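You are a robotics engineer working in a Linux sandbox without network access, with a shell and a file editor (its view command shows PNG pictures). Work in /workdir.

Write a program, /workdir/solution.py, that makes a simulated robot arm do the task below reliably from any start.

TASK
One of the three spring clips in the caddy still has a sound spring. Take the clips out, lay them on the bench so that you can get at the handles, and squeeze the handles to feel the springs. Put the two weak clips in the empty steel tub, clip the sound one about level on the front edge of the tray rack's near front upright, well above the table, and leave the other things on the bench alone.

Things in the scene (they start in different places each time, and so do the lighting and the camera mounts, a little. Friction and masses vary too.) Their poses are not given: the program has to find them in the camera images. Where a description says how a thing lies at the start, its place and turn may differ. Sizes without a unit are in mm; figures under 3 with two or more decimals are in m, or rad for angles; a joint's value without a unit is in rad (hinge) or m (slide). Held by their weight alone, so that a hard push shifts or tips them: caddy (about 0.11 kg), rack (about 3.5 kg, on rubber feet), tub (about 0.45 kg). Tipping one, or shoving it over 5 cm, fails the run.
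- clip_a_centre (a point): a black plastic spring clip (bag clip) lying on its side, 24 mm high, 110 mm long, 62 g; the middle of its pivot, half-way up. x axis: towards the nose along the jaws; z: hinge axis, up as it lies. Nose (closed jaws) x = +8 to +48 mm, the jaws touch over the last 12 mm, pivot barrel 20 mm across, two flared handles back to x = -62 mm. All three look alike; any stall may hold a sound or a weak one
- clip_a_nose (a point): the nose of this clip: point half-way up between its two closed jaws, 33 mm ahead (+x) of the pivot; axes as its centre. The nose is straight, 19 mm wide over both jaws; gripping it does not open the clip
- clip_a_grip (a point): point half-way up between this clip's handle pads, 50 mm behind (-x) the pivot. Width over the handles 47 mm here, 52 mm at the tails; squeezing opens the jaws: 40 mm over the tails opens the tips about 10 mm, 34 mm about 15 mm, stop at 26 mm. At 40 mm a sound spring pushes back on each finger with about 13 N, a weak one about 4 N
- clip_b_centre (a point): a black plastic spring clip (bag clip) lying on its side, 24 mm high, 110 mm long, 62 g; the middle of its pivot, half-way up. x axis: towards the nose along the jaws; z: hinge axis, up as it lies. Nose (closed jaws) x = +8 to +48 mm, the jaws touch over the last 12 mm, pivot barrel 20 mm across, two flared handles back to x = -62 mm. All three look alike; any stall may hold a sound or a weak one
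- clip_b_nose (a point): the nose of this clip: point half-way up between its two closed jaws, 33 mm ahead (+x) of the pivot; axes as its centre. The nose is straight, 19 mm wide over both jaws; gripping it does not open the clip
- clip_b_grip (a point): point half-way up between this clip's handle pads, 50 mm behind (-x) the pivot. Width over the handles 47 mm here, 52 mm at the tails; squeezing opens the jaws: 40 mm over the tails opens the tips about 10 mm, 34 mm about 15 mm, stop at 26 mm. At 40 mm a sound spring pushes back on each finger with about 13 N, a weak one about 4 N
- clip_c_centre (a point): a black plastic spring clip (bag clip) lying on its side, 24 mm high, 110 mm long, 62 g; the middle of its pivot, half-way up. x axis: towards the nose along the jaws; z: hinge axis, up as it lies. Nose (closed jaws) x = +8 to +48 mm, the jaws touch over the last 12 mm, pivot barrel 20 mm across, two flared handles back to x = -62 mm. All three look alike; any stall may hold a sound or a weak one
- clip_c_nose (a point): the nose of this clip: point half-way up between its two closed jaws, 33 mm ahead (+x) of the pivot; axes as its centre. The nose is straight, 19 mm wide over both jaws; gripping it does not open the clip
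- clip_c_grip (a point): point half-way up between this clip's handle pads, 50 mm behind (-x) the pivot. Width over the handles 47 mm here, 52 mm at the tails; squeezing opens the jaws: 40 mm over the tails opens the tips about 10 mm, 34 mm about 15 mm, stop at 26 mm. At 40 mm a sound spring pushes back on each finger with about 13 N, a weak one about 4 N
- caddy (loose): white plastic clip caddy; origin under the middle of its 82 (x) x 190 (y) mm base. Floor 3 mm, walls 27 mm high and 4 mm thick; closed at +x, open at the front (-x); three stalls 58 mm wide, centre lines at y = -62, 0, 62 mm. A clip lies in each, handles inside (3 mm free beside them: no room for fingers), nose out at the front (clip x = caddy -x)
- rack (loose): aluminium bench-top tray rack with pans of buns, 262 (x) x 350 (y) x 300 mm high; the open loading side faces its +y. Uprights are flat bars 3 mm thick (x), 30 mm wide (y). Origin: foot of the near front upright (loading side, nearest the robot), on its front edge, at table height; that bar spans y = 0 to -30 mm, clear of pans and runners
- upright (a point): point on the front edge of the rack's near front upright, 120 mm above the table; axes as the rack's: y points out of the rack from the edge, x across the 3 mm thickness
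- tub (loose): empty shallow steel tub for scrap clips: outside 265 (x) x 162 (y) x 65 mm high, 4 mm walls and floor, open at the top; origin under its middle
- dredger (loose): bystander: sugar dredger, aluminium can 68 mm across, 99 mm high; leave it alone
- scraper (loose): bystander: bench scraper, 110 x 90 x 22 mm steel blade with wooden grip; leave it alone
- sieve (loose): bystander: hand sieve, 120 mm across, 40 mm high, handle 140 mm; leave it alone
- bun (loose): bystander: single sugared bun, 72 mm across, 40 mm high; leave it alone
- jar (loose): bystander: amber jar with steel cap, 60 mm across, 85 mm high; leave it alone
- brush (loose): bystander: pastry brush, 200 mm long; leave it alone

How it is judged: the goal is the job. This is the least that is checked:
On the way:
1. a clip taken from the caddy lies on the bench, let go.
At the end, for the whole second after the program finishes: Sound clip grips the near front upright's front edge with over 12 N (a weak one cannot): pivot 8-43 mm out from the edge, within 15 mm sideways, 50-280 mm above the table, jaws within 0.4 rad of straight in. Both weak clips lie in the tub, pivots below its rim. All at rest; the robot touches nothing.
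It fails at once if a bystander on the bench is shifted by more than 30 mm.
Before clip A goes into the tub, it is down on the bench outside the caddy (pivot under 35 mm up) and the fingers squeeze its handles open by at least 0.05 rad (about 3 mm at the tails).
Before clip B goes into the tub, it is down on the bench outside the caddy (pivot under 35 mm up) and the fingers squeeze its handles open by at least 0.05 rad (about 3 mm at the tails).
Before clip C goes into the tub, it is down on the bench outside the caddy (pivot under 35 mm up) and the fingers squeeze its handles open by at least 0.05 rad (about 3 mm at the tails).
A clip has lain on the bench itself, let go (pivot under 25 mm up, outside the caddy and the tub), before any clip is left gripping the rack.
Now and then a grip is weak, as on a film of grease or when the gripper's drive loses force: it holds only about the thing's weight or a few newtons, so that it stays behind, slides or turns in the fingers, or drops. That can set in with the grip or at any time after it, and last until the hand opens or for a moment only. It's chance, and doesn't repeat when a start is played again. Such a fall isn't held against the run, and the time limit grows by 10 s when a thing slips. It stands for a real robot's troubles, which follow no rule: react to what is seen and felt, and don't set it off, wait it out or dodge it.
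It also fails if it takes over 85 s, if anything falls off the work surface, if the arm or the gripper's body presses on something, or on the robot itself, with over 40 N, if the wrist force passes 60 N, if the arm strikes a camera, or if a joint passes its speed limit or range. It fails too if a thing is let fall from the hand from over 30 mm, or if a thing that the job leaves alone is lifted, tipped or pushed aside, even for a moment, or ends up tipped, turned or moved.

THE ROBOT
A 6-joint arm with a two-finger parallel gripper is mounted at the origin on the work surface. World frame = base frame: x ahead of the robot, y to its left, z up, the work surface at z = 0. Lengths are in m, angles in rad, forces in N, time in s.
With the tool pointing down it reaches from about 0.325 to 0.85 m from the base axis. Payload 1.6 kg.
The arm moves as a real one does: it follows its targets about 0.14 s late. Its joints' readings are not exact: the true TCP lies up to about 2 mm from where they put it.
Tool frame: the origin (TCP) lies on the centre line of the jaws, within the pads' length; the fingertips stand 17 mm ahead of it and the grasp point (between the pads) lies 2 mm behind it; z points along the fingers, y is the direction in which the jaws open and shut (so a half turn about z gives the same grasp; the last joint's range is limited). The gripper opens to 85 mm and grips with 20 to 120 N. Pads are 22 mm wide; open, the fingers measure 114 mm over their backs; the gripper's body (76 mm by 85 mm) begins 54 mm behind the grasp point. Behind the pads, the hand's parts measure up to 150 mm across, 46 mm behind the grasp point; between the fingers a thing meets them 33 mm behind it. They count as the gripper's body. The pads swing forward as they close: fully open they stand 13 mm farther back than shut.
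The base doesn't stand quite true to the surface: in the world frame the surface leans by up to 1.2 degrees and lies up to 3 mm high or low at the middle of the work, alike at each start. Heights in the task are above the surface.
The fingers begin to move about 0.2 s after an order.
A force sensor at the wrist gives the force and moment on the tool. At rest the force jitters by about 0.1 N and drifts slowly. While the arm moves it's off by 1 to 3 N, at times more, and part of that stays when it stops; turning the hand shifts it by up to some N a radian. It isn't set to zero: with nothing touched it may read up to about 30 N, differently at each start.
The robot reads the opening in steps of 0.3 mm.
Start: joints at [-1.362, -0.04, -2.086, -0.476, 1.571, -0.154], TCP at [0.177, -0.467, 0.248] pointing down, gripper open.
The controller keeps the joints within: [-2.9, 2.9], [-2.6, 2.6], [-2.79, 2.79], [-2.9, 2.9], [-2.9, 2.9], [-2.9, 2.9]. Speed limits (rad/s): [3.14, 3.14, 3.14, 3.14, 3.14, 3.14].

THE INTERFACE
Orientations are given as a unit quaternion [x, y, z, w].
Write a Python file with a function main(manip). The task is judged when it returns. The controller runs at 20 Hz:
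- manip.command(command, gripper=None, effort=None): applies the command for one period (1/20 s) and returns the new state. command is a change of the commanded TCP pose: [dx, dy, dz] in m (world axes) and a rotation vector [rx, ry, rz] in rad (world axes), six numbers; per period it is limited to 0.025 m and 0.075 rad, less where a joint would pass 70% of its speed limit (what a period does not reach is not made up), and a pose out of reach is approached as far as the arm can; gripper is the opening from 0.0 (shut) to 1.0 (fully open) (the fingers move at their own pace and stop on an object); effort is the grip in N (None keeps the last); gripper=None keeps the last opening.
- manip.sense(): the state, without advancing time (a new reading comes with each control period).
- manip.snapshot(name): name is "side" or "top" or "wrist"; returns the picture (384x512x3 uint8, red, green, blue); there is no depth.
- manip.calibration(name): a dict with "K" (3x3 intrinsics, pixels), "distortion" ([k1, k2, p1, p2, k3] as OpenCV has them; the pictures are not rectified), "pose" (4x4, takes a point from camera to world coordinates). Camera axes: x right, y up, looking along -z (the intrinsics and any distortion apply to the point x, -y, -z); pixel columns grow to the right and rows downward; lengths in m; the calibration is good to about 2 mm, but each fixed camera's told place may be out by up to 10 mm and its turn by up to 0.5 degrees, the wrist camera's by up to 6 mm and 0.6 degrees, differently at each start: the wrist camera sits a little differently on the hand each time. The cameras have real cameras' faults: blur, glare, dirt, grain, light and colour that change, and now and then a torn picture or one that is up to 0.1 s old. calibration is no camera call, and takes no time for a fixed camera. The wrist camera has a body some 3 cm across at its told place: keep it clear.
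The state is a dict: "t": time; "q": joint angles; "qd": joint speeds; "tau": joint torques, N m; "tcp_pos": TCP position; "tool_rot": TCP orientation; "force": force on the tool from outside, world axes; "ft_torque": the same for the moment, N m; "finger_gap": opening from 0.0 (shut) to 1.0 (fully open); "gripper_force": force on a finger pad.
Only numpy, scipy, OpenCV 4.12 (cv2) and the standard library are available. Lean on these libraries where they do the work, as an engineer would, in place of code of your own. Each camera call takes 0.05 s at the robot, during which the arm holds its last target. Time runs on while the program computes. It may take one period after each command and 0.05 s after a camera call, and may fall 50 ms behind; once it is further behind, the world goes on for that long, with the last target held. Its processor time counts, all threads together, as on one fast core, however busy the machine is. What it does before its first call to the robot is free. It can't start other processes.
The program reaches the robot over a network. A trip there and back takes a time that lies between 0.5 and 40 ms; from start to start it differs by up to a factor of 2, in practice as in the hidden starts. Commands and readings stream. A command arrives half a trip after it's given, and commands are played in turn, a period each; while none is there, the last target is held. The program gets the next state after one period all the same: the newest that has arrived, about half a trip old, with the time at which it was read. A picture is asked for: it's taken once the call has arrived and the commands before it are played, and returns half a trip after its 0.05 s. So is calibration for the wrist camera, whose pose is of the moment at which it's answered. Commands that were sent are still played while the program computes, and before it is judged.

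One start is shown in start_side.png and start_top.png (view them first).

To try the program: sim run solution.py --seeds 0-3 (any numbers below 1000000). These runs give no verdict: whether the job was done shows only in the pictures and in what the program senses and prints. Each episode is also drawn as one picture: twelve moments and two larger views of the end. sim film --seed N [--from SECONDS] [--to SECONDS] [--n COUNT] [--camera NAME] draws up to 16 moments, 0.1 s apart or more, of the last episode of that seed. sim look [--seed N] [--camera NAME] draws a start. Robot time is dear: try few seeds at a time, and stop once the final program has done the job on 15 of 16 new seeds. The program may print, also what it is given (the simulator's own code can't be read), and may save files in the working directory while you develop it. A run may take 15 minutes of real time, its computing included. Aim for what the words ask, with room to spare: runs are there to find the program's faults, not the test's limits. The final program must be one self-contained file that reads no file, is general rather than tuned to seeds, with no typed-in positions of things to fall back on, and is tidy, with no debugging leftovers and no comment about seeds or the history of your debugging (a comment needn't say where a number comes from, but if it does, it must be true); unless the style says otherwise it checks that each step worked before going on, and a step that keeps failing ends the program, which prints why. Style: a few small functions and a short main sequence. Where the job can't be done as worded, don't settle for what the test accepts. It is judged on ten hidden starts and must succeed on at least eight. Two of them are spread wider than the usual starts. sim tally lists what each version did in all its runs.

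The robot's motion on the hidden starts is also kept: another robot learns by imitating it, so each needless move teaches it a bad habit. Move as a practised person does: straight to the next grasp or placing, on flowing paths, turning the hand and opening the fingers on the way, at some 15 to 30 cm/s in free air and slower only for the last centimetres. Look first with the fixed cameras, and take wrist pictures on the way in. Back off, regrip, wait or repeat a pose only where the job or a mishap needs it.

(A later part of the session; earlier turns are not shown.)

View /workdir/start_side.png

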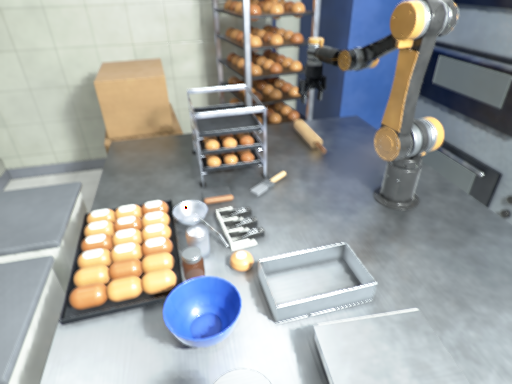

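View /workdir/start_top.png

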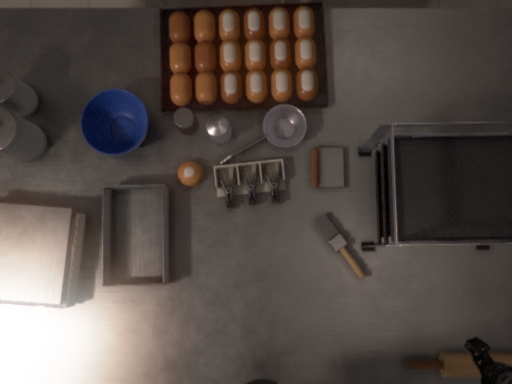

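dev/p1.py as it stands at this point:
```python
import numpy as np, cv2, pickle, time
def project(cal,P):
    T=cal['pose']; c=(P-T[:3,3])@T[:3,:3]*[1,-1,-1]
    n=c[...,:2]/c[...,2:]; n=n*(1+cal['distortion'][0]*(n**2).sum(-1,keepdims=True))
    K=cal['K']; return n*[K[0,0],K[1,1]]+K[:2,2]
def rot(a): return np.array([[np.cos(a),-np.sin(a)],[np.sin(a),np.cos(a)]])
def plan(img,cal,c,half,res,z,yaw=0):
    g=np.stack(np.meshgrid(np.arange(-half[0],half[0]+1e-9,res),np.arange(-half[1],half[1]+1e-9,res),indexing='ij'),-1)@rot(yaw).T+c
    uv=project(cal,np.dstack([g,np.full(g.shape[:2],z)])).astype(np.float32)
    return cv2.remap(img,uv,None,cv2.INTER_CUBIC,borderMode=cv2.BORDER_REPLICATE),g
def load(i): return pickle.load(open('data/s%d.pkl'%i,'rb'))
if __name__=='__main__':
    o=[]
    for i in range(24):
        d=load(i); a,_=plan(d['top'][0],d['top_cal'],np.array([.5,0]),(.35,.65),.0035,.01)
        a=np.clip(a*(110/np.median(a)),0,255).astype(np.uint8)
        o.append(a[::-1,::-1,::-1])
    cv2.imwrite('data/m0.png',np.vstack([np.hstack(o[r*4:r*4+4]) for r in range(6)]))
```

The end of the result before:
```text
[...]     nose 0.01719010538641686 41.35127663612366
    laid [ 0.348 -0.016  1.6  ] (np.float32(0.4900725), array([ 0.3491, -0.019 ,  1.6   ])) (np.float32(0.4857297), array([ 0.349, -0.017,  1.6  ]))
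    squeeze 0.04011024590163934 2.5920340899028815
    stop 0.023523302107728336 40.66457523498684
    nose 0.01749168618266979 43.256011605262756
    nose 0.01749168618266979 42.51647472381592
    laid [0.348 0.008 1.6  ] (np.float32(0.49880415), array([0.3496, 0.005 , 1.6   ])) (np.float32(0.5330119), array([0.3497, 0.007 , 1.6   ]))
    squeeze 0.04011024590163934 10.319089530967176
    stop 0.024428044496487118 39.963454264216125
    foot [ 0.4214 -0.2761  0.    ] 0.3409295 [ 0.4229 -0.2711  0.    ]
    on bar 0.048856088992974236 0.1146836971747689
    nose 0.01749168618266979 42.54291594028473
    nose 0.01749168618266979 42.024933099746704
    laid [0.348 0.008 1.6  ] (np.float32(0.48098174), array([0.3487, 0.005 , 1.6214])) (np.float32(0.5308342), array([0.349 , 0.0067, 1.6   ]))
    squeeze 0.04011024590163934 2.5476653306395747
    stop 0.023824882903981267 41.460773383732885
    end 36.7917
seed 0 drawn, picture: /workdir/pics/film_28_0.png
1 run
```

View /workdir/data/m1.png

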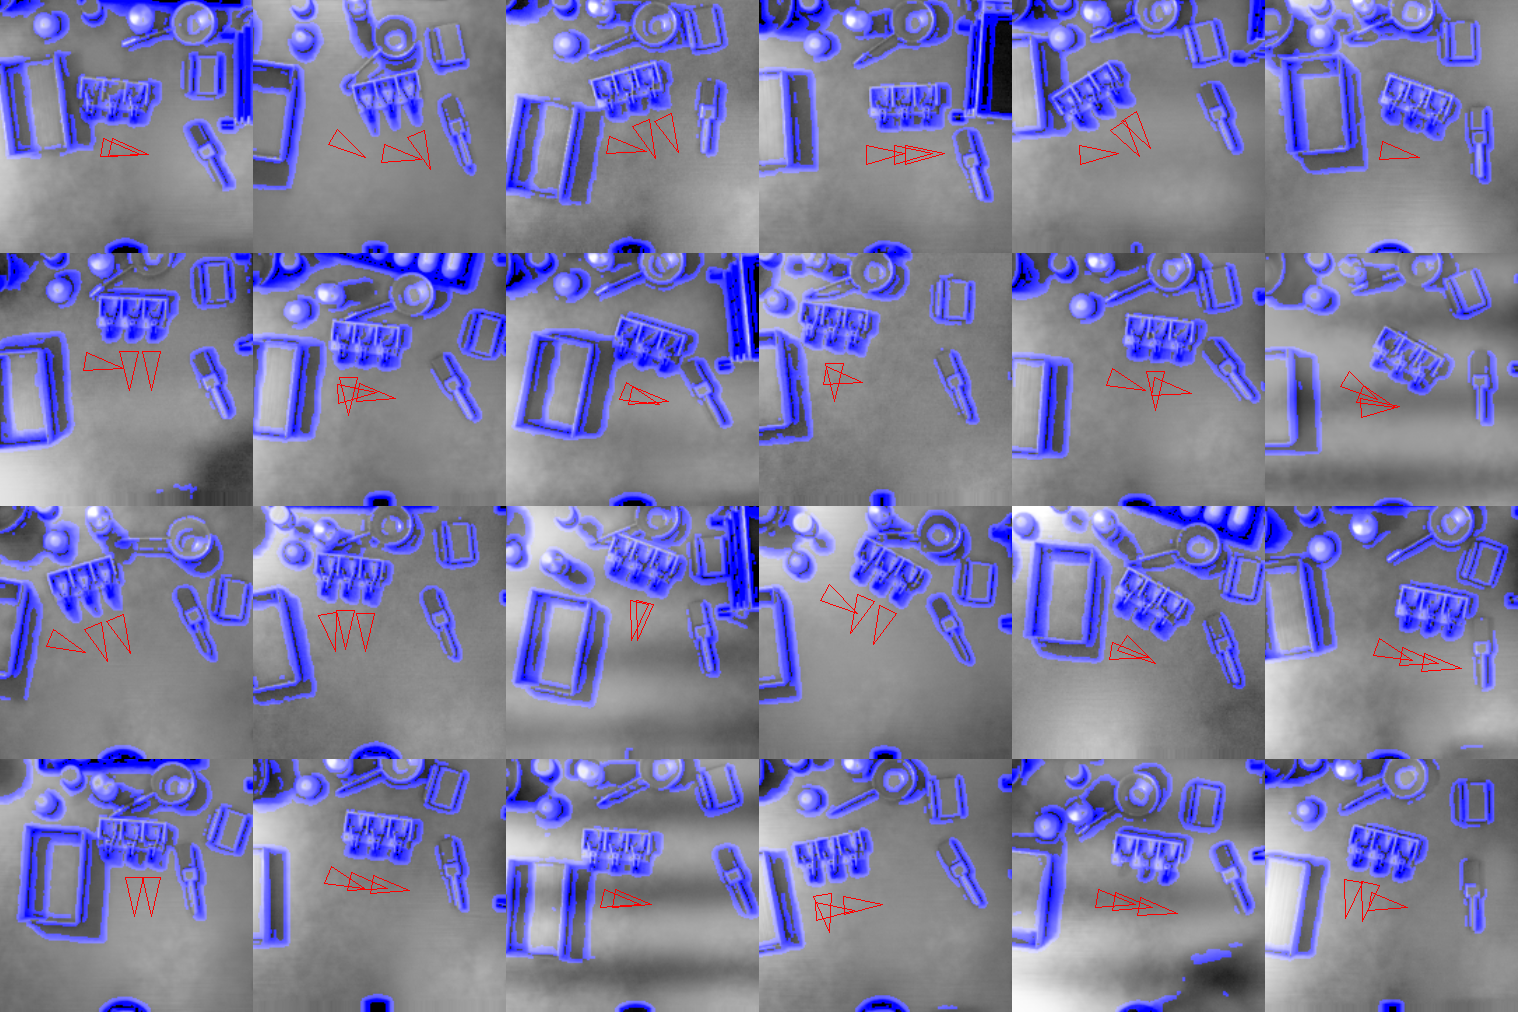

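```bash
cd /workdir; cat > dev/views.py <<'E'
import sys,pickle,cv2,numpy as np
log,views=pickle.load(open('data/L%s.pkl'%sys.argv[1],'rb'))
o=[]
for n,ims,c,s in views[2:]:
    a=ims[-1][:,:,::-1]; a=np.clip(a*(120/np.median(a)),0,255).astype(np.uint8); cv2.putText(a,'%.1f'%s['t'],(5,20),0,.7,(0,0,255),2); o.append(cv2.resize(a,None,fx=.75,fy=.75))
o+=[o[0]*0]*(-len(o)%4)
cv2.imwrite('data/m0.png',np.vstack([np.hstack(o[r:r+4]) for r in range(0,len(o),4)]))
E
cat > dev/trace.py <<'E'
import sys,pickle,numpy as np
np.set_printoptions(precision=1,suppress=True,linewidth=160,floatmode='fixed',sign=' ')
log,views=pickle.load(open('data/L%s.pkl'%sys.argv[1],'rb'))
f0=log[0][2]['force']
for c,g,s in log[::int(sys.argv[4]) if len(sys.argv)>4 else 1]:
    if float(sys.argv[2])<=s['t']<=float(sys.argv[3]): print('%.2f'%s['t'],s['tcp_pos']*1000,None if g is None else round(g*85),'%.1f %.1f'%(s['finger_gap']*85,s['gripper_force']),s['force']-f0,(s['ft_torque']-log[0][2]['ft_torque'])*1000)
E
python3 dev/views.py 0; python3 dev/trace.py 0 15.5 26
```

View /workdir/pics/film_28_0.png

View /workdir/data/m0.png

```text
15.54 [ 447.0   39.9   36.5] 40 40.1 0.0 [-1.3 -0.8 -0.5] [-89.9 -33.9 -51.7]
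15.59 [ 447.1   39.8   30.8] 40 40.1 0.0 [-0.9 -0.8 -0.5] [-95.1 -24.0 -46.3]
15.64 [ 446.9   39.7   26.5] 0 40.1 0.0 [-0.5 -0.6 -0.8] [-87.5 -31.9 -35.5]
15.69 [ 447.0   39.7   23.8] 0 40.1 0.0 [-1.0 -0.4 -0.9] [-80.2 -38.6 -29.1]
15.74 [ 447.3   39.7   22.5] 0 40.1 0.0 [-0.7 -0.3 -0.2] [-83.3 -50.7 -41.5]
15.79 [ 447.6   39.7   21.9] 0 40.1 0.0 [-0.9 -0.2 -0.3] [-80.4 -20.0 -43.5]
15.84 [ 447.9   39.6   21.7] 0 35.3 0.0 [-1.2 -0.2 -0.3] [-83.1 -28.1 -46.5]
15.89 [ 448.0   39.6   21.5] 0 28.0 0.0 [-1.2 -0.3 -0.2] [-74.6 -17.8 -45.0]
15.94 [ 448.1   39.6   21.4] 0 20.5 0.0 [-1.3 -0.1 -0.2] [-81.9 -16.8 -47.1]
15.99 [ 448.4   39.6   21.6] 0 17.5 42.9 [-1.7 -0.2  1.2] [-57.7  50.7 -36.6]
16.04 [ 448.5   39.5   21.6] 0 17.5 43.2 [-2.2 -0.5  3.1] [-93.8  95.0 -53.1]
16.09 [ 448.5   39.6   21.6] 0 17.5 43.3 [-2.3 -0.4  3.6] [-115.4   98.7  -42.9]
16.14 [ 448.5   39.6   21.5] None 17.5 43.3 [-2.3 -0.4  3.9] [-123.2  116.0  -48.7]
16.19 [ 448.5   39.6   21.5] None 17.5 43.2 [-1.7 -0.5  2.8] [-129.5   24.5  -38.0]
16.24 [ 447.6   39.7   22.3] None 17.5 42.5 [-0.3 -0.5 -1.6] [-75.2 -58.6 -24.4]
16.29 [ 444.9   40.0   24.9] None 17.5 42.5 [-0.5 -0.9 -1.8] [-80.4 -20.2 -44.8]
16.34 [ 440.9   40.3   29.5] None 17.5 42.5 [-0.4 -0.9 -1.4] [-94.8 -37.2 -36.0]
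16.39 [ 436.1   40.6   35.7] None 17.5 42.5 [-1.6 -1.2 -1.0] [-107.1   -8.3  -40.1]
16.44 [ 431.0   41.1   42.2] None 17.5 42.5 [-1.9 -1.0 -0.6] [-89.3   4.8 -41.5]
16.49 [ 426.4   41.5   48.0] None 17.5 42.5 [-1.6 -0.3 -0.2] [-105.7   37.4  -38.4]
16.54 [ 422.8   42.4   52.0] None 17.5 42.5 [-1.8 -0.5 -0.0] [-90.7  29.3 -47.9]
16.59 [ 420.3   43.2   54.2] None 17.5 42.5 [-1.9 -0.5 -0.5] [-88.8  48.5 -53.7]
16.64 [ 418.5   42.6   55.2] None 17.5 42.5 [-1.4 -0.1 -0.5] [-91.8   7.5 -43.4]
16.69 [ 416.9   41.6   55.6] None 17.5 42.5 [-1.8 -0.1 -0.6] [-100.0    9.7  -44.7]
16.74 [ 415.2   40.5   55.5] None 17.5 42.5 [-1.2 -0.2 -0.6] [-108.3  -16.8  -46.6]
16.79 [ 413.5   39.2   55.3] None 17.5 42.5 [-1.2 -0.5 -1.1] [-106.4   -9.1  -56.4]
16.84 [ 411.8   37.6   55.2] None 17.5 42.5 [-0.7 -0.5 -0.6] [-102.3  -22.9  -42.5]
16.89 [ 410.1   35.9   55.2] None 17.5 42.5 [-0.5 -0.9 -0.6] [-108.8  -22.8  -65.7]
16.94 [ 408.2   34.0   55.1] None 17.5 42.5 [-1.2 -1.0 -1.1] [-104.8  -21.4  -51.4]
16.99 [ 406.2   32.0   54.9] None 17.5 42.5 [-1.1 -1.0 -0.7] [-132.3  -22.1  -66.4]
17.04 [ 404.1   29.9   54.8] None 17.5 42.5 [-1.3 -1.2 -0.1] [-117.1  -25.3  -58.9]
17.09 [ 401.9   27.5   54.8] None 17.5 42.5 [-1.1 -1.1 -0.2] [-116.0  -44.2  -63.3]
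17.14 [ 399.5   25.2   54.6] None 17.5 42.5 [-1.1 -0.3 -0.4] [-108.8  -38.9  -66.8]
17.19 [ 397.0   22.5   54.5] None 17.5 42.5 [-1.1 -1.2 -0.8] [-118.1  -48.7  -62.8]
17.24 [ 394.4   19.7   54.3] None 17.5 42.5 [-1.4 -1.5 -0.6] [-123.6  -31.0  -77.1]
17.29 [ 391.8   16.8   54.2] None 17.5 42.5 [-1.8 -1.0 -0.8] [-131.2  -65.0  -69.3]
17.34 [ 389.1   14.0   54.1] None 17.5 42.5 [-1.4 -1.6 -1.3] [-144.6  -81.6  -70.4]
17.39 [ 386.5   11.2   54.0] None 17.5 42.5 [-1.3 -1.3 -1.0] [-141.0  -73.0  -73.4]
17.44 [ 383.8    8.2   53.8] None 17.5 42.5 [-1.6 -1.8 -1.7] [-138.2  -61.0  -70.8]
17.49 [ 381.1    5.3   53.7] None 17.5 42.5 [-0.9 -1.2 -1.5] [-138.4  -88.8  -82.5]
17.54 [ 378.5    2.7   53.5] None 17.5 42.5 [-1.2 -0.9 -1.6] [-135.2  -92.3  -87.3]
17.59 [ 375.9    0.1   53.4] None 17.5 42.5 [-1.6 -1.2 -1.2] [-130.9  -76.2  -71.1]
17.64 [373.3  -2.5  53.3] None 17.5 42.5 [-0.7 -1.2 -1.3] [-157.7  -98.3  -87.5]
17.69 [370.8  -4.9  53.1] None 17.5 42.5 [-1.9 -1.5 -0.8] [-113.3 -107.6  -81.6]
17.74 [368.4  -7.3  53.0] None 17.5 42.5 [-1.9 -2.1 -0.8] [-145.8 -113.2  -90.5]
17.79 [366.2  -9.6  52.9] None 17.5 42.5 [-1.2 -2.3 -0.5] [-132.8 -114.3  -98.9]
17.84 [364.0 -11.7  52.8] None 17.5 42.5 [-0.9 -1.7 -0.7] [-135.3 -127.9  -90.5]
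17.89 [361.9 -13.7  52.7] None 17.5 42.5 [-0.7 -1.2 -0.9] [-134.8 -141.1  -89.1]
17.94 [360.1 -15.6  52.6] None 17.5 42.5 [-1.1 -1.7 -0.3] [-130.0 -126.4  -82.4]
17.99 [358.3 -17.3  52.5] None 17.5 42.5 [-1.4 -1.7 -0.8] [-130.3 -151.0  -88.9]
18.04 [356.8 -18.8  52.4] None 17.5 42.5 [-1.0 -2.2 -0.6] [-122.5 -166.3  -82.9]
18.09 [355.4 -20.2  52.3] None 17.5 42.5 [-1.4 -2.4 -0.5] [-130.3 -145.8  -74.9]
18.14 [354.2 -21.4  52.3] None 17.5 42.5 [-1.6 -2.4 -0.8] [-129.7 -144.2  -71.8]
18.19 [353.4 -22.4  52.3] None 17.5 42.5 [-1.6 -2.9 -0.7] [-130.6 -122.2  -80.8]
18.24 [353.1 -23.1  51.7] None 17.5 42.5 [-1.5 -3.0 -0.4] [-139.5 -147.8  -83.4]
18.29 [352.8 -23.3  49.4] None 17.5 42.5 [-0.4 -2.7  0.1] [-140.8 -165.8  -83.3]
18.34 [352.5 -23.3  45.7] None 17.5 42.5 [-0.9 -2.3  0.1] [ -95.9 -142.7  -84.9]
18.39 [352.1 -23.9  40.8] None 17.5 42.5 [-0.6 -2.1  0.1] [-118.2 -143.4  -85.0]
18.44 [351.8 -24.2  35.5] None 17.5 42.5 [-1.2 -1.9 -0.5] [-124.6 -161.1  -77.8]
18.49 [351.4 -24.8  30.5] None 17.5 42.5 [-0.7 -2.0 -1.0] [ -93.5 -179.3  -76.0]
18.54 [351.0 -24.9  26.4] 68 17.5 42.5 [-1.0 -2.6 -1.0] [-169.7 -159.7  -98.4]
18.59 [350.7 -24.9  23.8] 68 17.5 42.5 [-1.1 -2.1 -1.1] [-142.9 -171.2  -82.9]
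18.64 [350.7 -24.9  22.5] 68 17.5 42.5 [-1.1 -2.1 -1.1] [-114.2 -153.2  -72.6]
18.69 [350.7 -24.9  21.9] 68 17.5 42.5 [-1.0 -2.1 -1.0] [-117.4 -150.5  -83.2]
18.74 [350.8 -24.9  21.7] 68 22.3 0.0 [-0.9 -2.3  0.0] [ -93.4 -157.2  -78.3]
18.79 [350.9 -25.0  21.7] 68 29.6 0.0 [-0.9 -2.2 -0.1] [ -88.6 -155.8  -79.0]
18.84 [350.9 -25.0  21.6] 68 36.8 0.0 [-1.0 -2.1 -0.2] [ -92.4 -156.6  -79.7]
18.89 [350.8 -25.1  21.6] 68 44.3 0.0 [-0.8 -2.2 -0.0] [ -89.7 -164.5  -66.8]
18.94 [350.8 -25.1  21.5] 68 51.9 0.0 [-0.8 -2.3 -0.0] [-103.8 -152.8  -87.4]
18.99 [350.7 -25.1  21.5] 68 59.1 0.0 [-0.9 -2.4 -0.2] [-100.2 -169.9  -88.0]
19.04 [350.6 -25.1  21.4] 68 66.3 0.0 [-0.9 -2.3 -0.2] [ -82.7 -170.9  -75.4]
19.09 [350.6 -25.1  21.4] 68 67.9 0.0 [-0.8 -2.4 -0.2] [ -88.4 -155.8  -85.2]
19.14 [350.5 -25.1  21.3] 68 67.9 0.0 [-0.9 -2.3 -0.2] [ -96.8 -159.6  -87.3]
19.19 [350.4 -25.1  21.3] 68 67.9 0.0 [-0.9 -2.2 -0.2] [ -82.2 -142.5  -87.7]
19.43 [350.4 -25.1  21.2] 68 67.9 0.0 [-0.8 -2.2 -0.2] [ -93.1 -167.3  -81.5]
19.48 [350.3 -25.1  21.2] 68 67.9 0.0 [-0.9 -2.6 -0.3] [-132.4 -151.7  -66.0]
19.52 [350.3 -24.2  21.2] 68 67.9 0.0 [-0.7 -3.1 -0.1] [-132.8 -165.8  -74.1]
19.57 [350.3 -21.6  21.2] 68 67.9 0.0 [-0.5 -3.1  0.0] [-141.1 -176.1  -84.7]
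19.62 [350.2 -16.8  21.0] 68 67.9 0.0 [-0.8 -2.7 -0.0] [-154.8 -159.8  -82.8]
19.68 [350.0 -10.0  20.8] 68 67.9 0.0 [-1.0 -2.8 -0.5] [-140.7 -147.5  -77.3]
19.73 [349.8  -1.6  20.6] 68 67.9 0.0 [-1.3 -2.7  0.0] [-130.0 -168.3  -79.0]
19.77 [ 349.6    7.9   20.4] 68 67.9 0.0 [-0.6 -2.5 -0.0] [-102.8 -167.8  -94.1]
19.82 [ 349.0   18.0   20.0] 68 67.9 0.0 [-1.0 -2.6 -0.4] [ -95.3 -161.7  -68.2]
19.88 [ 348.2   28.1   19.6] 68 67.9 0.0 [-1.7 -2.7 -0.9] [ -74.6 -132.5  -85.4]
19.93 [ 347.7   37.8   19.4] 68 67.9 0.0 [-1.1 -2.5  0.2] [ -91.0 -157.9  -76.7]
19.98 [ 347.6   46.2   19.5] 68 67.9 0.0 [-0.8 -2.1 -0.0] [ -48.1 -156.7  -78.0]
20.02 [ 347.4   51.8   19.3] 40 67.9 0.0 [-0.8 -1.5 -0.1] [ -44.1 -156.9  -76.1]
20.07 [ 347.3   55.1   19.3] 40 67.9 0.0 [-0.6 -1.4 -0.4] [ -34.8 -157.0  -83.3]
20.12 [ 347.4   56.9   19.2] 40 67.9 0.0 [-0.8 -2.0 -0.0] [ -50.9 -156.6  -88.0]
20.18 [ 347.4   57.7   19.1] 40 67.9 0.0 [-0.6 -2.2  0.3] [ -85.2 -174.3  -98.6]
20.23 [ 347.1   58.1   18.8] 40 63.3 0.0 [-1.0 -2.2 -0.5] [ -92.4 -139.9  -78.7]
20.27 [ 347.1   58.2   19.0] 40 56.1 0.0 [-0.8 -2.3 -0.3] [ -89.0 -163.3  -84.9]
20.32 [ 347.4   58.2   19.7] 40 48.9 9.0 [-1.3 -1.5  7.2] [113.6  30.2 -80.0]
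20.38 [ 348.3   58.2   20.8] 40 41.6 11.1 [-1.6 -1.3 11.1] [169.1 227.9 -96.8]
20.43 [ 348.4   58.2   21.1] 40 40.4 10.7 [-0.9 -2.1  6.1] [ 12.4  16.4 -76.3]
20.48 [ 348.3   58.1   21.1] 40 40.1 10.3 [-0.1 -2.1  4.4] [ -31.7 -181.5  -64.7]
20.52 [ 348.2   58.1   21.1] 40 40.1 10.3 [-0.0 -2.2  4.1] [ -23.0 -199.3  -91.2]
20.57 [ 348.2   58.1   21.1] 0 40.1 10.4 [-0.0 -1.9  4.3] [  17.5 -181.4  -78.4]
20.62 [ 348.2   58.1   21.1] 0 40.1 10.4 [-0.2 -1.7  4.3] [  46.0 -149.5  -73.6]
20.68 [ 348.1   58.1   21.1] 0 40.1 10.4 [-0.2 -1.6  4.2] [  66.1 -132.2  -94.7]
20.73 [ 348.1   58.0   21.1] 0 40.1 10.4 [-0.3 -1.6  3.1] [  42.7 -177.0  -83.3]
20.77 [ 348.3   58.0   21.6] 0 35.6 12.7 [-1.6 -1.6  9.6] [ 111.1  175.4 -102.2]
20.82 [ 348.7   57.9   22.4] 0 28.3 17.7 [-2.5 -1.9 13.6] [ -6.9 350.9 -77.6]
20.88 [ 348.7   57.9   22.8] 0 24.4 40.2 [ 1.0 -2.0  4.7] [ -40.0 -373.3  -53.7]
20.93 [ 348.3   57.8   22.8] 0 24.4 40.1 [-0.8 -2.3  1.7] [-116.8 -202.5  -75.1]
20.98 [ 348.2   57.8   22.8] 0 24.4 40.0 [-0.5 -2.3  0.2] [ -90.1 -197.8  -72.2]
21.21 [ 348.2   57.7   23.0] None 24.4 39.8 [-0.8 -2.2 -0.7] [ -49.4 -158.1  -75.4]
21.26 [ 348.0   57.4   23.3] None 24.4 39.8 [-0.5 -1.9 -1.2] [ -26.4 -173.6  -85.5]
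21.31 [ 347.5   56.4   25.4] None 24.4 39.8 [-1.4 -2.9 -2.4] [-106.2 -133.2  -82.4]
21.36 [ 347.4   57.1   31.1] None 24.4 39.8 [-0.7 -2.3 -1.8] [ -68.3 -177.7  -62.6]
21.41 [ 347.1   57.2   40.5] None 24.4 39.8 [-1.1 -1.1 -2.0] [ -47.5 -149.7  -74.2]
21.46 [ 347.5   57.3   52.8] None 24.4 39.8 [-1.3 -2.1 -1.7] [ -39.6 -141.3  -81.2]
21.51 [ 348.5   57.0   66.7] None 24.4 39.8 [-1.3 -1.8 -1.7] [ -45.4 -152.5  -86.4]
21.56 [ 349.8   56.5   80.8] None 24.4 39.8 [-1.5 -1.0 -0.9] [ -35.8 -157.4  -87.9]
21.61 [ 351.6   53.6   93.1] None 24.4 39.9 [-0.9 -1.0  0.5] [   1.9 -138.5  -81.1]
21.66 [ 353.5   48.7  102.3] None 24.4 39.9 [-1.2 -0.9  0.1] [  11.5 -141.7 -100.9]
21.71 [ 355.7   41.9  108.7] None 24.4 39.8 [-1.4 -1.8 -0.5] [  31.2 -131.5  -87.3]
21.76 [ 358.6   33.3  113.8] None 24.4 39.8 [-0.9 -1.0 -0.1] [  54.7 -131.1  -78.6]
21.81 [ 362.2   23.1  118.6] None 24.4 39.8 [-0.7 -1.4 -0.9] [  63.4 -142.7  -69.4]
21.86 [ 366.7   11.5  123.6] None 24.4 39.8 [-0.5 -2.2 -0.1] [  93.7 -129.8  -89.8]
21.91 [371.6  -1.3 128.9] None 24.4 39.8 [-0.7 -1.9  0.4] [ 138.4 -147.7  -70.5]
21.96 [377.0 -14.9 134.9] None 24.4 39.8 [-0.6 -1.1 -0.4] [ 151.1 -138.0  -74.0]
22.01 [382.7 -29.1 141.1] None 24.4 39.8 [-0.7 -1.3 -0.1] [ 178.8 -152.9  -86.3]
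22.06 [388.2 -43.5 147.0] None 24.4 39.8 [-0.7 -2.5  0.1] [ 185.5 -158.1  -54.7]
22.11 [393.4 -57.7 152.5] None 24.4 39.8 [-0.6 -2.7 -0.3] [ 228.5 -148.9  -72.3]
22.16 [398.7 -71.7 158.2] None 24.4 39.8 [-1.4 -1.8 -1.1] [ 241.5 -144.9  -65.3]
22.21 [403.6 -85.2 163.6] None 24.4 39.9 [-0.5 -2.2 -0.8] [ 292.0 -150.3  -58.6]
22.26 [408.1 -97.9 168.6] None 24.4 39.9 [-1.0 -2.6  0.5] [ 286.9 -168.4  -61.0]
22.31 [ 412.3 -108.8  173.1] None 24.4 39.9 [-0.3 -2.2  0.1] [ 306.5 -180.2  -45.4]
22.36 [ 415.8 -118.1  176.8] None 24.4 39.9 [-0.9 -1.8 -0.2] [ 325.5 -170.8  -60.1]
22.41 [ 418.6 -125.7  180.0] None 24.4 39.9 [-0.7 -2.7 -0.3] [ 346.5 -169.8  -47.7]
22.46 [ 420.8 -131.5  182.4] None 24.4 39.9 [-0.8 -2.3 -0.0] [ 346.6 -164.6  -48.7]
22.51 [ 422.4 -135.3  184.0] None 24.4 39.9 [-0.6 -2.5  0.2] [ 365.8 -158.9  -54.8]
22.56 [ 423.3 -137.4  184.9] None 24.4 39.9 [-0.6 -2.7 -0.1] [ 375.5 -176.1  -56.5]
22.61 [ 423.8 -138.5  185.3] None 24.4 39.9 [-1.2 -2.4 -0.1] [ 408.2 -143.7  -58.2]
22.85 [ 424.6 -139.7  185.9] None 24.4 39.9 [-0.7 -1.9 -0.4] [ 413.8 -146.8  -53.8]
22.90 [ 424.7 -139.8  186.1] None 24.4 39.9 [-1.1 -2.1 -0.3] [ 398.3 -124.9  -68.2]
22.95 [ 425.2 -139.2  185.6] None 24.4 39.9 [-1.0 -1.1 -0.2] [ 415.1 -146.2  -46.0]
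23.00 [ 425.1 -139.6  185.0] None 24.4 39.9 [-1.4 -1.6 -0.5] [ 424.1 -137.5  -55.6]
23.05 [ 425.2 -140.7  184.6] None 24.4 39.9 [-1.5 -1.7  0.1] [ 396.8 -128.3  -74.6]
23.10 [ 425.4 -142.3  184.4] None 24.4 39.9 [-1.3 -1.0 -0.3] [ 359.8 -161.0  -67.0]
23.15 [ 425.6 -144.2  184.3] None 24.4 39.9 [-0.9 -1.3 -0.4] [ 272.5 -163.4  -63.9]
23.20 [ 425.9 -146.5  184.3] None 24.4 39.9 [-1.7 -1.6 -0.2] [ 210.6 -138.9  -72.2]
23.25 [ 426.2 -149.2  184.5] None 24.4 39.9 [-0.9 -2.2 -0.2] [ 113.1 -168.2  -72.7]
23.30 [ 426.3 -152.4  184.7] None 24.4 39.9 [-0.6 -1.9  0.1] [ 101.5 -169.7  -75.8]
23.35 [ 426.0 -157.0  185.1] None 24.4 39.9 [-0.8 -2.9 -0.5] [ -48.5 -148.3  -81.4]
23.40 [ 426.1 -160.1  185.6] None 24.4 39.9 [-0.9 -2.8 -0.7] [ -49.6 -145.9  -83.8]
23.45 [ 426.4 -163.0  186.3] None 24.4 39.9 [-1.2 -2.5 -0.3] [ -54.9 -144.9  -80.6]
23.50 [ 426.4 -166.3  186.6] None 24.4 39.9 [-1.0 -1.7 -0.9] [ -42.8 -144.2  -85.1]
23.55 [ 426.4 -169.8  186.6] None 24.4 39.9 [-0.5 -2.0 -0.7] [ -58.1 -164.4  -89.2]
23.60 [ 426.4 -173.4  186.6] None 24.4 39.9 [-0.4 -2.2 -0.8] [ -69.3 -148.9  -75.8]
23.65 [ 426.3 -177.1  186.5] None 24.4 39.9 [-1.2 -2.4 -0.9] [ -55.3 -155.5  -67.0]
23.70 [ 426.4 -180.7  186.5] None 24.4 39.9 [-1.5 -2.2 -0.5] [ -57.6 -149.8  -77.6]
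23.75 [ 426.4 -184.2  186.5] None 24.4 39.9 [-1.1 -2.0 -0.7] [ -68.9 -151.4  -80.4]
23.80 [ 426.4 -187.3  186.5] None 24.4 39.9 [-0.5 -2.1 -0.9] [ -87.0 -145.9  -79.8]
23.85 [ 426.4 -190.0  186.5] None 24.4 39.9 [-0.6 -2.1 -0.7] [ -85.4 -165.0  -63.4]
23.90 [ 426.4 -192.0  186.5] None 24.4 39.9 [-0.7 -2.3 -0.9] [ -70.3 -154.3  -89.8]
23.95 [ 426.4 -193.4  186.6] None 24.4 39.9 [-0.5 -2.4 -0.9] [ -70.8 -161.4  -97.4]
24.00 [ 426.4 -194.1  186.5] None 24.4 39.9 [-1.0 -2.3 -0.9] [ -77.1 -156.6  -91.4]
24.05 [ 426.4 -194.5  186.5] None 24.4 39.9 [-0.8 -2.1 -1.1] [ -85.7 -164.9  -91.2]
24.28 [ 426.4 -194.8  186.5] 49 24.4 39.9 [-0.6 -2.1 -0.9] [ -53.1 -156.3 -101.6]
24.33 [ 426.4 -194.8  186.5] 49 24.4 39.9 [-0.6 -2.2 -0.9] [ -60.8 -157.2  -88.2]
24.38 [ 426.4 -194.8  186.5] 49 24.4 39.9 [-0.7 -2.2 -1.0] [ -69.4 -150.8  -87.5]
24.43 [ 426.4 -194.8  186.5] 49 24.4 39.9 [-0.6 -2.2 -0.9] [ -73.3 -166.4  -93.0]
24.48 [ 426.4 -194.9  186.6] 49 29.3 15.7 [-0.9 -2.2 -0.9] [ -68.7 -146.9  -89.8]
24.53 [ 426.4 -194.9  186.6] 49 36.5 11.3 [-1.2 -1.9 -0.3] [ -13.7  -45.8 -166.7]
24.58 [ 425.8 -195.5  186.4] 49 44.0 8.5 [-3.5 -3.0 -0.6] [-208.0  362.2 -340.6]
24.63 [ 425.9 -195.5  186.4] 49 48.9 0.7 [-0.9 -3.0 -0.5] [-266.2 -138.7  -89.8]
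24.68 [ 426.1 -195.3  186.5] 49 48.9 0.1 [-1.2 -2.2 -0.1] [-125.0 -107.8  -85.9]
24.73 [ 426.1 -195.3  186.6] 49 48.9 0.1 [-1.3 -2.2 -0.1] [-123.5 -107.1  -81.4]
24.78 [ 426.2 -195.3  186.5] 68 48.9 0.1 [-1.3 -2.1 -0.1] [-102.8 -116.7  -82.5]
24.83 [ 426.2 -195.2  186.5] 68 48.9 0.1 [-1.2 -2.0 -0.1] [-122.7 -118.6  -84.2]
24.88 [ 426.2 -195.2  186.5] 68 48.9 0.1 [-1.2 -2.1 -0.0] [-109.5 -126.3  -92.0]
24.93 [ 426.2 -195.1  186.5] 68 48.9 0.1 [-1.3 -2.1 -0.1] [-119.5  -95.6  -85.6]
24.98 [ 426.3 -195.1  186.5] 68 53.7 0.0 [-1.0 -2.0  0.1] [ -89.7 -145.4  -79.9]
25.03 [ 426.3 -195.1  186.5] 68 60.9 0.0 [-0.9 -1.9 -0.0] [ -89.6 -152.0  -77.0]
25.08 [ 426.3 -195.1  186.5] 68 67.3 0.0 [-1.0 -1.9 -0.1] [ -65.9 -160.5  -92.2]
25.13 [ 426.3 -195.1  186.6] 68 67.9 0.0 [-0.9 -2.0 -0.1] [ -92.0 -161.7 -100.4]
25.18 [ 426.3 -195.1  186.6] 68 67.9 0.0 [-1.0 -2.0 -0.1] [ -89.4 -160.6  -99.6]
25.23 [ 426.3 -195.1  186.6] 68 67.9 0.0 [-0.9 -2.1 -0.1] [ -91.5 -148.1  -84.6]
25.28 [ 426.3 -195.0  186.5] None 67.9 0.0 [-0.9 -2.1 -0.0] [ -89.5 -149.9 -102.9]
25.33 [ 426.3 -195.0  186.5] None 67.9 0.0 [-1.0 -2.1 -0.2] [-113.1 -147.2  -92.3]
25.38 [ 426.6 -194.4  186.6] None 67.9 0.0 [-1.1 -2.8 -0.5] [-140.8 -156.6  -82.3]
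25.43 [ 426.9 -191.6  186.9] None 67.9 0.0 [-0.9 -3.0  0.0] [-157.2 -151.3  -90.2]
25.48 [ 427.0 -186.4  186.8] None 67.9 0.0 [-0.8 -3.0 -0.0] [-151.7 -150.1  -74.4]
25.53 [ 426.9 -179.0  186.6] None 67.9 0.0 [-0.7 -3.4 -0.4] [-147.3 -149.4  -76.0]
25.58 [ 427.0 -170.4  186.6] None 67.9 0.0 [ 0.1 -2.8 -0.6] [-105.0 -165.6  -75.9]
25.63 [ 427.0 -161.3  186.6] None 67.9 0.0 [-1.1 -2.4 -0.2] [ -89.6 -155.8  -88.4]
25.68 [ 427.2 -152.6  186.5] None 67.9 0.0 [-2.0 -2.1  0.1] [ -78.3 -151.2  -81.4]
25.73 [ 427.7 -144.1  186.5] None 67.9 0.0 [-0.4  1.4  0.3] [ 150.6 -258.8  -92.2]
25.78 [ 427.6 -139.2  186.4] 40 67.9 0.0 [-0.9 -1.0 -0.0] [ -34.1 -156.3  -79.6]
25.83 [ 427.4 -136.4  186.3] 40 67.9 0.0 [-0.7 -1.8  0.1] [ -60.1 -150.4  -82.0]
25.88 [ 427.2 -134.9  186.1] 40 67.9 0.0 [-0.9 -2.1  0.1] [ -99.9 -150.2  -85.4]
25.93 [ 426.8 -133.9  185.7] 40 67.9 0.0 [-0.7 -2.4  0.2] [ -95.7 -160.4  -69.7]
25.98 [ 426.5 -132.8  185.0] 40 63.3 0.0 [-1.0 -2.1  0.1] [ -94.7 -167.7  -77.7]
```

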